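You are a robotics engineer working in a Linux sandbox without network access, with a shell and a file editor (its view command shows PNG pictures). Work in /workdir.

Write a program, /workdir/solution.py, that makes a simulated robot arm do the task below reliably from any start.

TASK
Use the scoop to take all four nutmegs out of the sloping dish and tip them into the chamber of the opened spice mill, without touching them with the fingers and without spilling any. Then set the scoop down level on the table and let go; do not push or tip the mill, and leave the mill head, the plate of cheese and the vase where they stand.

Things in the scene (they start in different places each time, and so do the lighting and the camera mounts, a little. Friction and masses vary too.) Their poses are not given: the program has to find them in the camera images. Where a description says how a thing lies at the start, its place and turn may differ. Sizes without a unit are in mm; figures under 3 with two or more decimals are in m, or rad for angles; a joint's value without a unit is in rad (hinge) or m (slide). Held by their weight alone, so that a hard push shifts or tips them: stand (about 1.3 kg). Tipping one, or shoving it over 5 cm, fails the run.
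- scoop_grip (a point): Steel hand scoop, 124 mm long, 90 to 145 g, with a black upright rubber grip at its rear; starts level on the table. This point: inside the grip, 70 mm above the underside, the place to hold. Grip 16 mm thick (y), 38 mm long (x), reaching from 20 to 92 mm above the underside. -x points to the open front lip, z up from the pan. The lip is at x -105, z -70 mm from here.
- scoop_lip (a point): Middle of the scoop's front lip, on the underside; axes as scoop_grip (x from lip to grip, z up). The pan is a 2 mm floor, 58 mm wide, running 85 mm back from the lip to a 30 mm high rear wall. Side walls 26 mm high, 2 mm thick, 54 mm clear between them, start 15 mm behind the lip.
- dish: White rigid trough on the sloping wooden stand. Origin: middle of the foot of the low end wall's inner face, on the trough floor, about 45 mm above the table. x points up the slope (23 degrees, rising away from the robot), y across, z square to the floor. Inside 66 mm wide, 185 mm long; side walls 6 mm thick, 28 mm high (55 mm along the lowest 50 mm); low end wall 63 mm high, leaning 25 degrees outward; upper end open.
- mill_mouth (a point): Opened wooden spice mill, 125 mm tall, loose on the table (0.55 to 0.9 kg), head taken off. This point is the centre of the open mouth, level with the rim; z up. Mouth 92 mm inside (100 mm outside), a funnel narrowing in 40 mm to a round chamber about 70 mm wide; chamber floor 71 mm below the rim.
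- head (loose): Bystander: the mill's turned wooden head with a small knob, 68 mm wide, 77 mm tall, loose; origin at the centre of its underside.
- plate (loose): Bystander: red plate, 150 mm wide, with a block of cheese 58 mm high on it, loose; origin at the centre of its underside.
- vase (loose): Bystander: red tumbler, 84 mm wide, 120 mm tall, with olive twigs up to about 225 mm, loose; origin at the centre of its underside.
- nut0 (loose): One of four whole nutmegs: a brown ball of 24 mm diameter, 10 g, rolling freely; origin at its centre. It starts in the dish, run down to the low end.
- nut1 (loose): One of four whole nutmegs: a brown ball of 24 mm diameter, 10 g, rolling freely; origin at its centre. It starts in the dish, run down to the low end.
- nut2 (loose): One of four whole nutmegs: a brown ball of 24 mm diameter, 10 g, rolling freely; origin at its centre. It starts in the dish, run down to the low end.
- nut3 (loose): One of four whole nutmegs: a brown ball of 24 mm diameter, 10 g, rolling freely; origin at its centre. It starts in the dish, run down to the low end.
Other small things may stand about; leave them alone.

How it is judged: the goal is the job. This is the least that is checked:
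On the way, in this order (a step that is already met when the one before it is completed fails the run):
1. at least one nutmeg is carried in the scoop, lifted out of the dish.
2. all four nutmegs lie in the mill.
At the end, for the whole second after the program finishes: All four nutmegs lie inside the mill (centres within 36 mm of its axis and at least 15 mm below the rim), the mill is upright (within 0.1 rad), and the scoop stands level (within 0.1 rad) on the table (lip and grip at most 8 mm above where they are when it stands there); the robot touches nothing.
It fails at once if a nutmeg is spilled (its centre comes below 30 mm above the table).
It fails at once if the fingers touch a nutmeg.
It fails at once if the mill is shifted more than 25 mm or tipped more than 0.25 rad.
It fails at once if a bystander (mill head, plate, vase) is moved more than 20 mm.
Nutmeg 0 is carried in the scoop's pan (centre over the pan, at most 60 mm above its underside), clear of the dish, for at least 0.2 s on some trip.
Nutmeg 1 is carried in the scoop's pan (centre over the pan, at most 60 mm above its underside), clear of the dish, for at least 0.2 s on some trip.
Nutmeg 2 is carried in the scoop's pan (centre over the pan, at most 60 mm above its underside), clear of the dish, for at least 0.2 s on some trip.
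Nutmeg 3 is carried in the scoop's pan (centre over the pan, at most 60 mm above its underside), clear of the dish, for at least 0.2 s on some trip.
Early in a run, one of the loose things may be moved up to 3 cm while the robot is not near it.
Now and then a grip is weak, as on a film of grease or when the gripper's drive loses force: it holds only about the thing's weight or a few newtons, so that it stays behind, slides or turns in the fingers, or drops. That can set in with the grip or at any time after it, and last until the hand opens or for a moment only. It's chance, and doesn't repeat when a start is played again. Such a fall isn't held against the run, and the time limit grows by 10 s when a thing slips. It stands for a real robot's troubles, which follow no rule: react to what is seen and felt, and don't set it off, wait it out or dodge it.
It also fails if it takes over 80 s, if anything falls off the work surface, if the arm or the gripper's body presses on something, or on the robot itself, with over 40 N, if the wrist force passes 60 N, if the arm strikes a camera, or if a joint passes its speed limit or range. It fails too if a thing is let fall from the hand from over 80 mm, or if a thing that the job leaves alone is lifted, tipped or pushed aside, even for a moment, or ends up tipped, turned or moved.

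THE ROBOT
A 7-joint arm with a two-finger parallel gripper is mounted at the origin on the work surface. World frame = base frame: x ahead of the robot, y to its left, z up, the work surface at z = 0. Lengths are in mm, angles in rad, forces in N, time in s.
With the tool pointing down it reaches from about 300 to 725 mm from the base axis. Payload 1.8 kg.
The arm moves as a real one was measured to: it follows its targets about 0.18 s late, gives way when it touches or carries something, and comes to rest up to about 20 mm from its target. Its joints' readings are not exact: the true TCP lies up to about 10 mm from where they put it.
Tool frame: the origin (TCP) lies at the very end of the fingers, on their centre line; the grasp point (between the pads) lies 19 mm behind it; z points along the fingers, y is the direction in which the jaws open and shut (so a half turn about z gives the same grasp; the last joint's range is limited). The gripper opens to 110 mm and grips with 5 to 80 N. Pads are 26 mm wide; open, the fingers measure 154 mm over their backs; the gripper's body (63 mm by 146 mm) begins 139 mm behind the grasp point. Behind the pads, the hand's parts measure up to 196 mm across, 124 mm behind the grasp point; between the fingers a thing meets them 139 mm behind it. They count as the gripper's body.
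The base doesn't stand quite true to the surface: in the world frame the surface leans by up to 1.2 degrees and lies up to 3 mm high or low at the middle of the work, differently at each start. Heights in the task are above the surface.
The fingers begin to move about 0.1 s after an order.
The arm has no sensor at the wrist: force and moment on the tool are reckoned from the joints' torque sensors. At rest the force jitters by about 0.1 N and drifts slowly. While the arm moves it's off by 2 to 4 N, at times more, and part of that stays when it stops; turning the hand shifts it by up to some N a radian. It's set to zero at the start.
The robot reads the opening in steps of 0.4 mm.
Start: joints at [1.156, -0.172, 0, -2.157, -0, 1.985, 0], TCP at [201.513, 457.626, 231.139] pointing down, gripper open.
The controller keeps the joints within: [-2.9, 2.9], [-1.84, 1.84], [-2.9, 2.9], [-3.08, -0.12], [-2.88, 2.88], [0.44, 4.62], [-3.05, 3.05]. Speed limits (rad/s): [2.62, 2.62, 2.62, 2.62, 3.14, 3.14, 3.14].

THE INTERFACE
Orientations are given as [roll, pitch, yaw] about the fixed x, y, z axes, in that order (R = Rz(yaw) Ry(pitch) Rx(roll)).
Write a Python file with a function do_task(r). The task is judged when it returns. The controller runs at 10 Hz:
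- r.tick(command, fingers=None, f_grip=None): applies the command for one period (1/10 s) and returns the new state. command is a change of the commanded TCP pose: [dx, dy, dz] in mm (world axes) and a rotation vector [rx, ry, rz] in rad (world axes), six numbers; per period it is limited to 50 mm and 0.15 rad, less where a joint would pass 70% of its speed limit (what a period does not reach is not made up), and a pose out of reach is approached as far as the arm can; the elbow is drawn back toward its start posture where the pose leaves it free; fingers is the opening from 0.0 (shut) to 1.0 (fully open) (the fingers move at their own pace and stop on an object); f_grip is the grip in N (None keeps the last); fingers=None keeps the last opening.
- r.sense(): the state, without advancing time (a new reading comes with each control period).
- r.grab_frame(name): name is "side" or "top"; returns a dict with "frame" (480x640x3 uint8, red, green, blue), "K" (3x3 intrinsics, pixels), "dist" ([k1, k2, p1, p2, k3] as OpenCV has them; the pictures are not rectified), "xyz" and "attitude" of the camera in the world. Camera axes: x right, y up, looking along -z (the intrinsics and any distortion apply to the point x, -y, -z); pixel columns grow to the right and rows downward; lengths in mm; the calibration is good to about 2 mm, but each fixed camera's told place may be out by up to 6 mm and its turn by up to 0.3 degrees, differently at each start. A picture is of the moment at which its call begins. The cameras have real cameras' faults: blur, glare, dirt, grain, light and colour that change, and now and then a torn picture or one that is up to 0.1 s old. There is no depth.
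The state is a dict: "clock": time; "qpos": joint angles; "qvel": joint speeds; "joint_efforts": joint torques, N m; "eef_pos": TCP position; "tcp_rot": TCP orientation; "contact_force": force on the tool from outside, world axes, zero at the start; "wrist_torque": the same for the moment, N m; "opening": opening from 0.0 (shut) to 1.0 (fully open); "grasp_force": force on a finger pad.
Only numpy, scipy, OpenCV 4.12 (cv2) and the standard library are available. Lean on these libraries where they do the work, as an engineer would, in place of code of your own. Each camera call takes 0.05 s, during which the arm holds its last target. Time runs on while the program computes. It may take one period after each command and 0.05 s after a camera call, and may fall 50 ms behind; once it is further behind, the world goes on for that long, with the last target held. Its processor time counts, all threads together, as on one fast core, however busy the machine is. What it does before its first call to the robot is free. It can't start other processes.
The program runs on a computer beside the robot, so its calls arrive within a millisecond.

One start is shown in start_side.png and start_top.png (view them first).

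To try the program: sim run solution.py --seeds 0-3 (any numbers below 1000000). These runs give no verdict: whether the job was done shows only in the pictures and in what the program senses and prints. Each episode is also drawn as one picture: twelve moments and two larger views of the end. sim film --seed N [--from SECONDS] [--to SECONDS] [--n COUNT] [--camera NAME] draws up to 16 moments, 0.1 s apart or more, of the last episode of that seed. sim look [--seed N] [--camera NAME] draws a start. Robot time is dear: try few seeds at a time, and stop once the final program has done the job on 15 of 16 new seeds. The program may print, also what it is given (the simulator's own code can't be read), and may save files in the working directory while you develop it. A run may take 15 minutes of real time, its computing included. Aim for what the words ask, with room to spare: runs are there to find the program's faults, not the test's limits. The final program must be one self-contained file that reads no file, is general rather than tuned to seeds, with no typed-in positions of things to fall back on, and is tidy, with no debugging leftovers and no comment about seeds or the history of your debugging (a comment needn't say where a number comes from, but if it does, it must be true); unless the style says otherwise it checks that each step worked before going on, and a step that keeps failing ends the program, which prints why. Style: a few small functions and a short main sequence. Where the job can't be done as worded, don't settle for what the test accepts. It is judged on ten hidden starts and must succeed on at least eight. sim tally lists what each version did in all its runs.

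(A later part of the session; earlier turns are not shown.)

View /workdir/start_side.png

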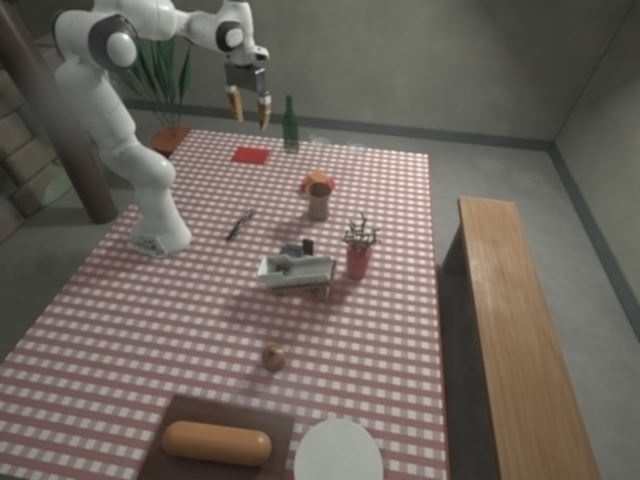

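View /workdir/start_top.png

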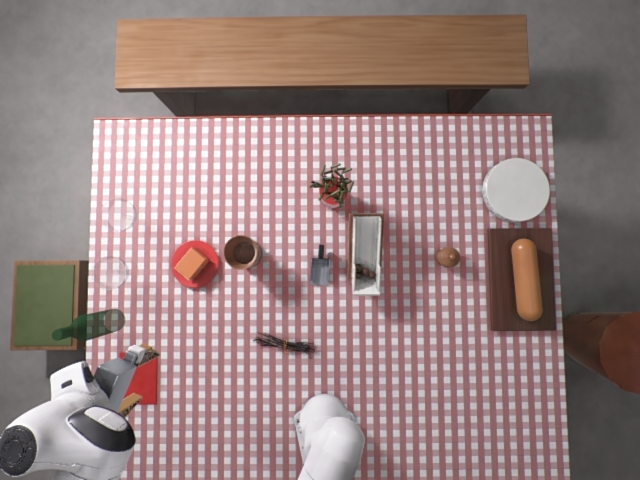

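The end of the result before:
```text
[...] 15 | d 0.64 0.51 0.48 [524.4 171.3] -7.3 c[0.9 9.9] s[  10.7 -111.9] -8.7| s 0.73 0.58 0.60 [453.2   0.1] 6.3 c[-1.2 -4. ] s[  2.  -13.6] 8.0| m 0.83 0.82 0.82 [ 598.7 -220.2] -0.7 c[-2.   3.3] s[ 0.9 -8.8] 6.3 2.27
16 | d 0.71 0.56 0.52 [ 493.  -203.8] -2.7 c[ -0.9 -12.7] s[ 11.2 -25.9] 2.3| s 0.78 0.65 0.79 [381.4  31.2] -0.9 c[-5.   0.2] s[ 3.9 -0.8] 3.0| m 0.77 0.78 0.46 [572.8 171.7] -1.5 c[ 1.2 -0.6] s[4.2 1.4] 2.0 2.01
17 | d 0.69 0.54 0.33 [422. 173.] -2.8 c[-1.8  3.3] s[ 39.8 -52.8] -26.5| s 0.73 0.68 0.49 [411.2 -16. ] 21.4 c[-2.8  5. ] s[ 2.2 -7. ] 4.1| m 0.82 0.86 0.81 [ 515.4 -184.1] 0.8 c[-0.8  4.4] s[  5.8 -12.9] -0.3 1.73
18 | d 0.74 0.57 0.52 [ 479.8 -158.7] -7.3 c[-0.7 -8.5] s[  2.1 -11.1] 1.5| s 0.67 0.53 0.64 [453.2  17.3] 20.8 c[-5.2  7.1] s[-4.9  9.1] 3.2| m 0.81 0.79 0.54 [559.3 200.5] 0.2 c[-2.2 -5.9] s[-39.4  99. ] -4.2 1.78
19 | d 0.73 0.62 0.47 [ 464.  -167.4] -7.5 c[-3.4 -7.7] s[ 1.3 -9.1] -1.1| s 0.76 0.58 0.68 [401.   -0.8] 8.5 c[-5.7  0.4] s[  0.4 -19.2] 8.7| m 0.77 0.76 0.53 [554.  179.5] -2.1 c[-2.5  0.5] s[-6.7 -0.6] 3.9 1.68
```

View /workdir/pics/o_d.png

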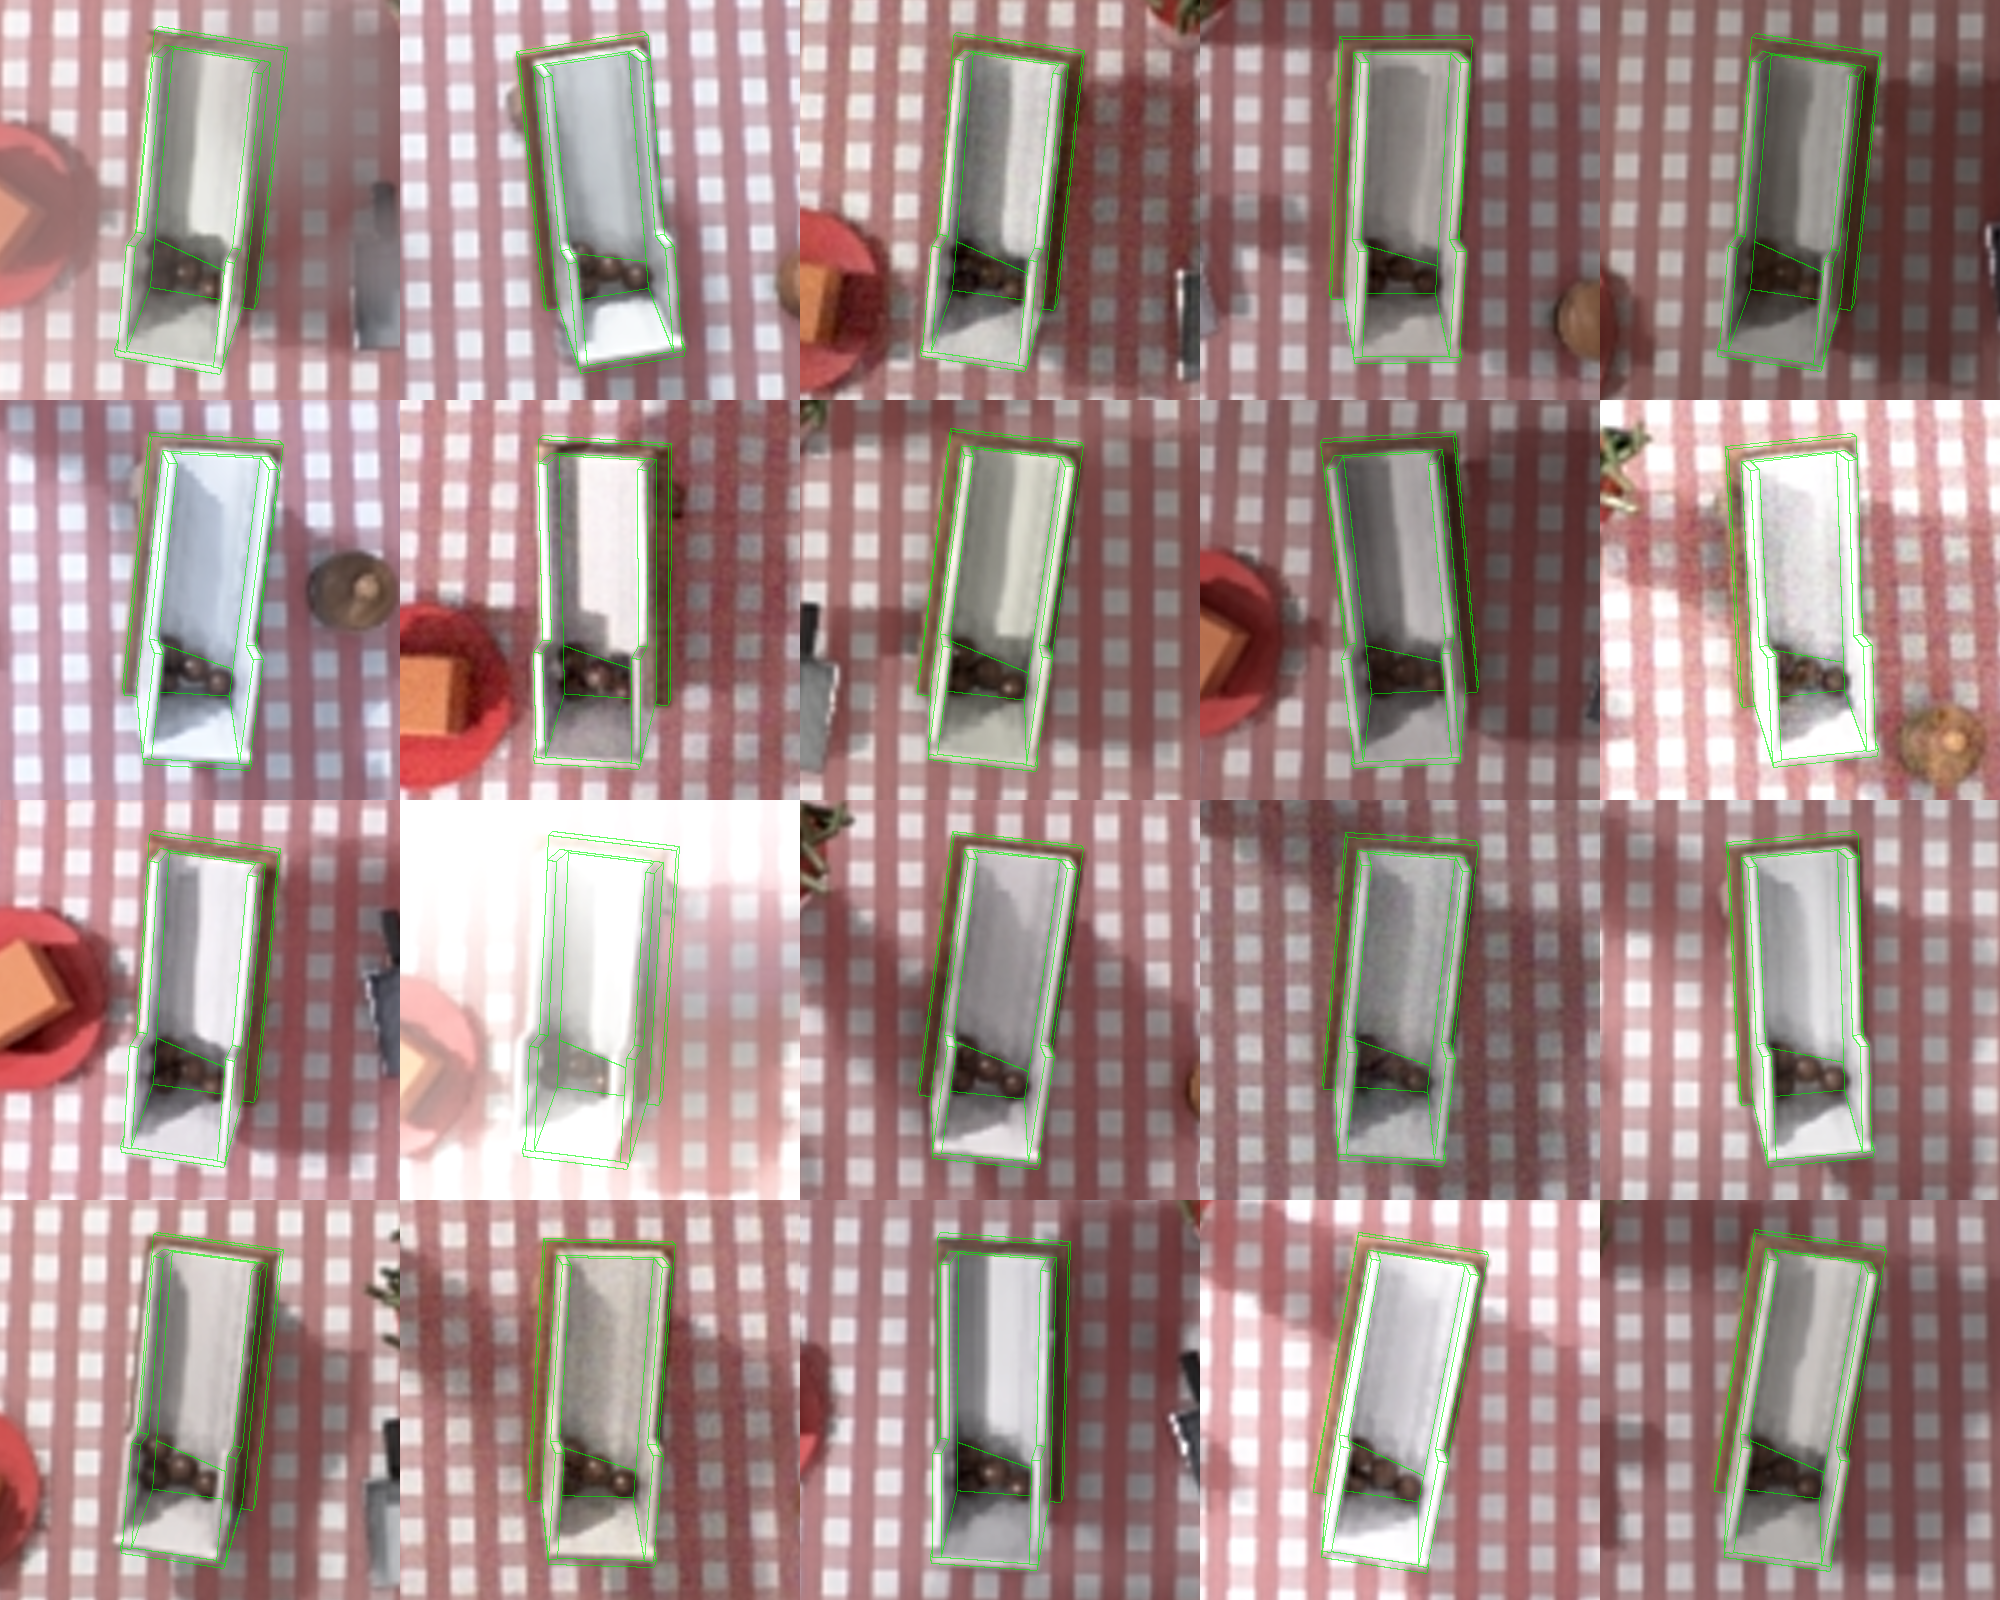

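View /workdir/pics/o_s.png

View /workdir/pics/o_S.png

View /workdir/pics/o_M.png

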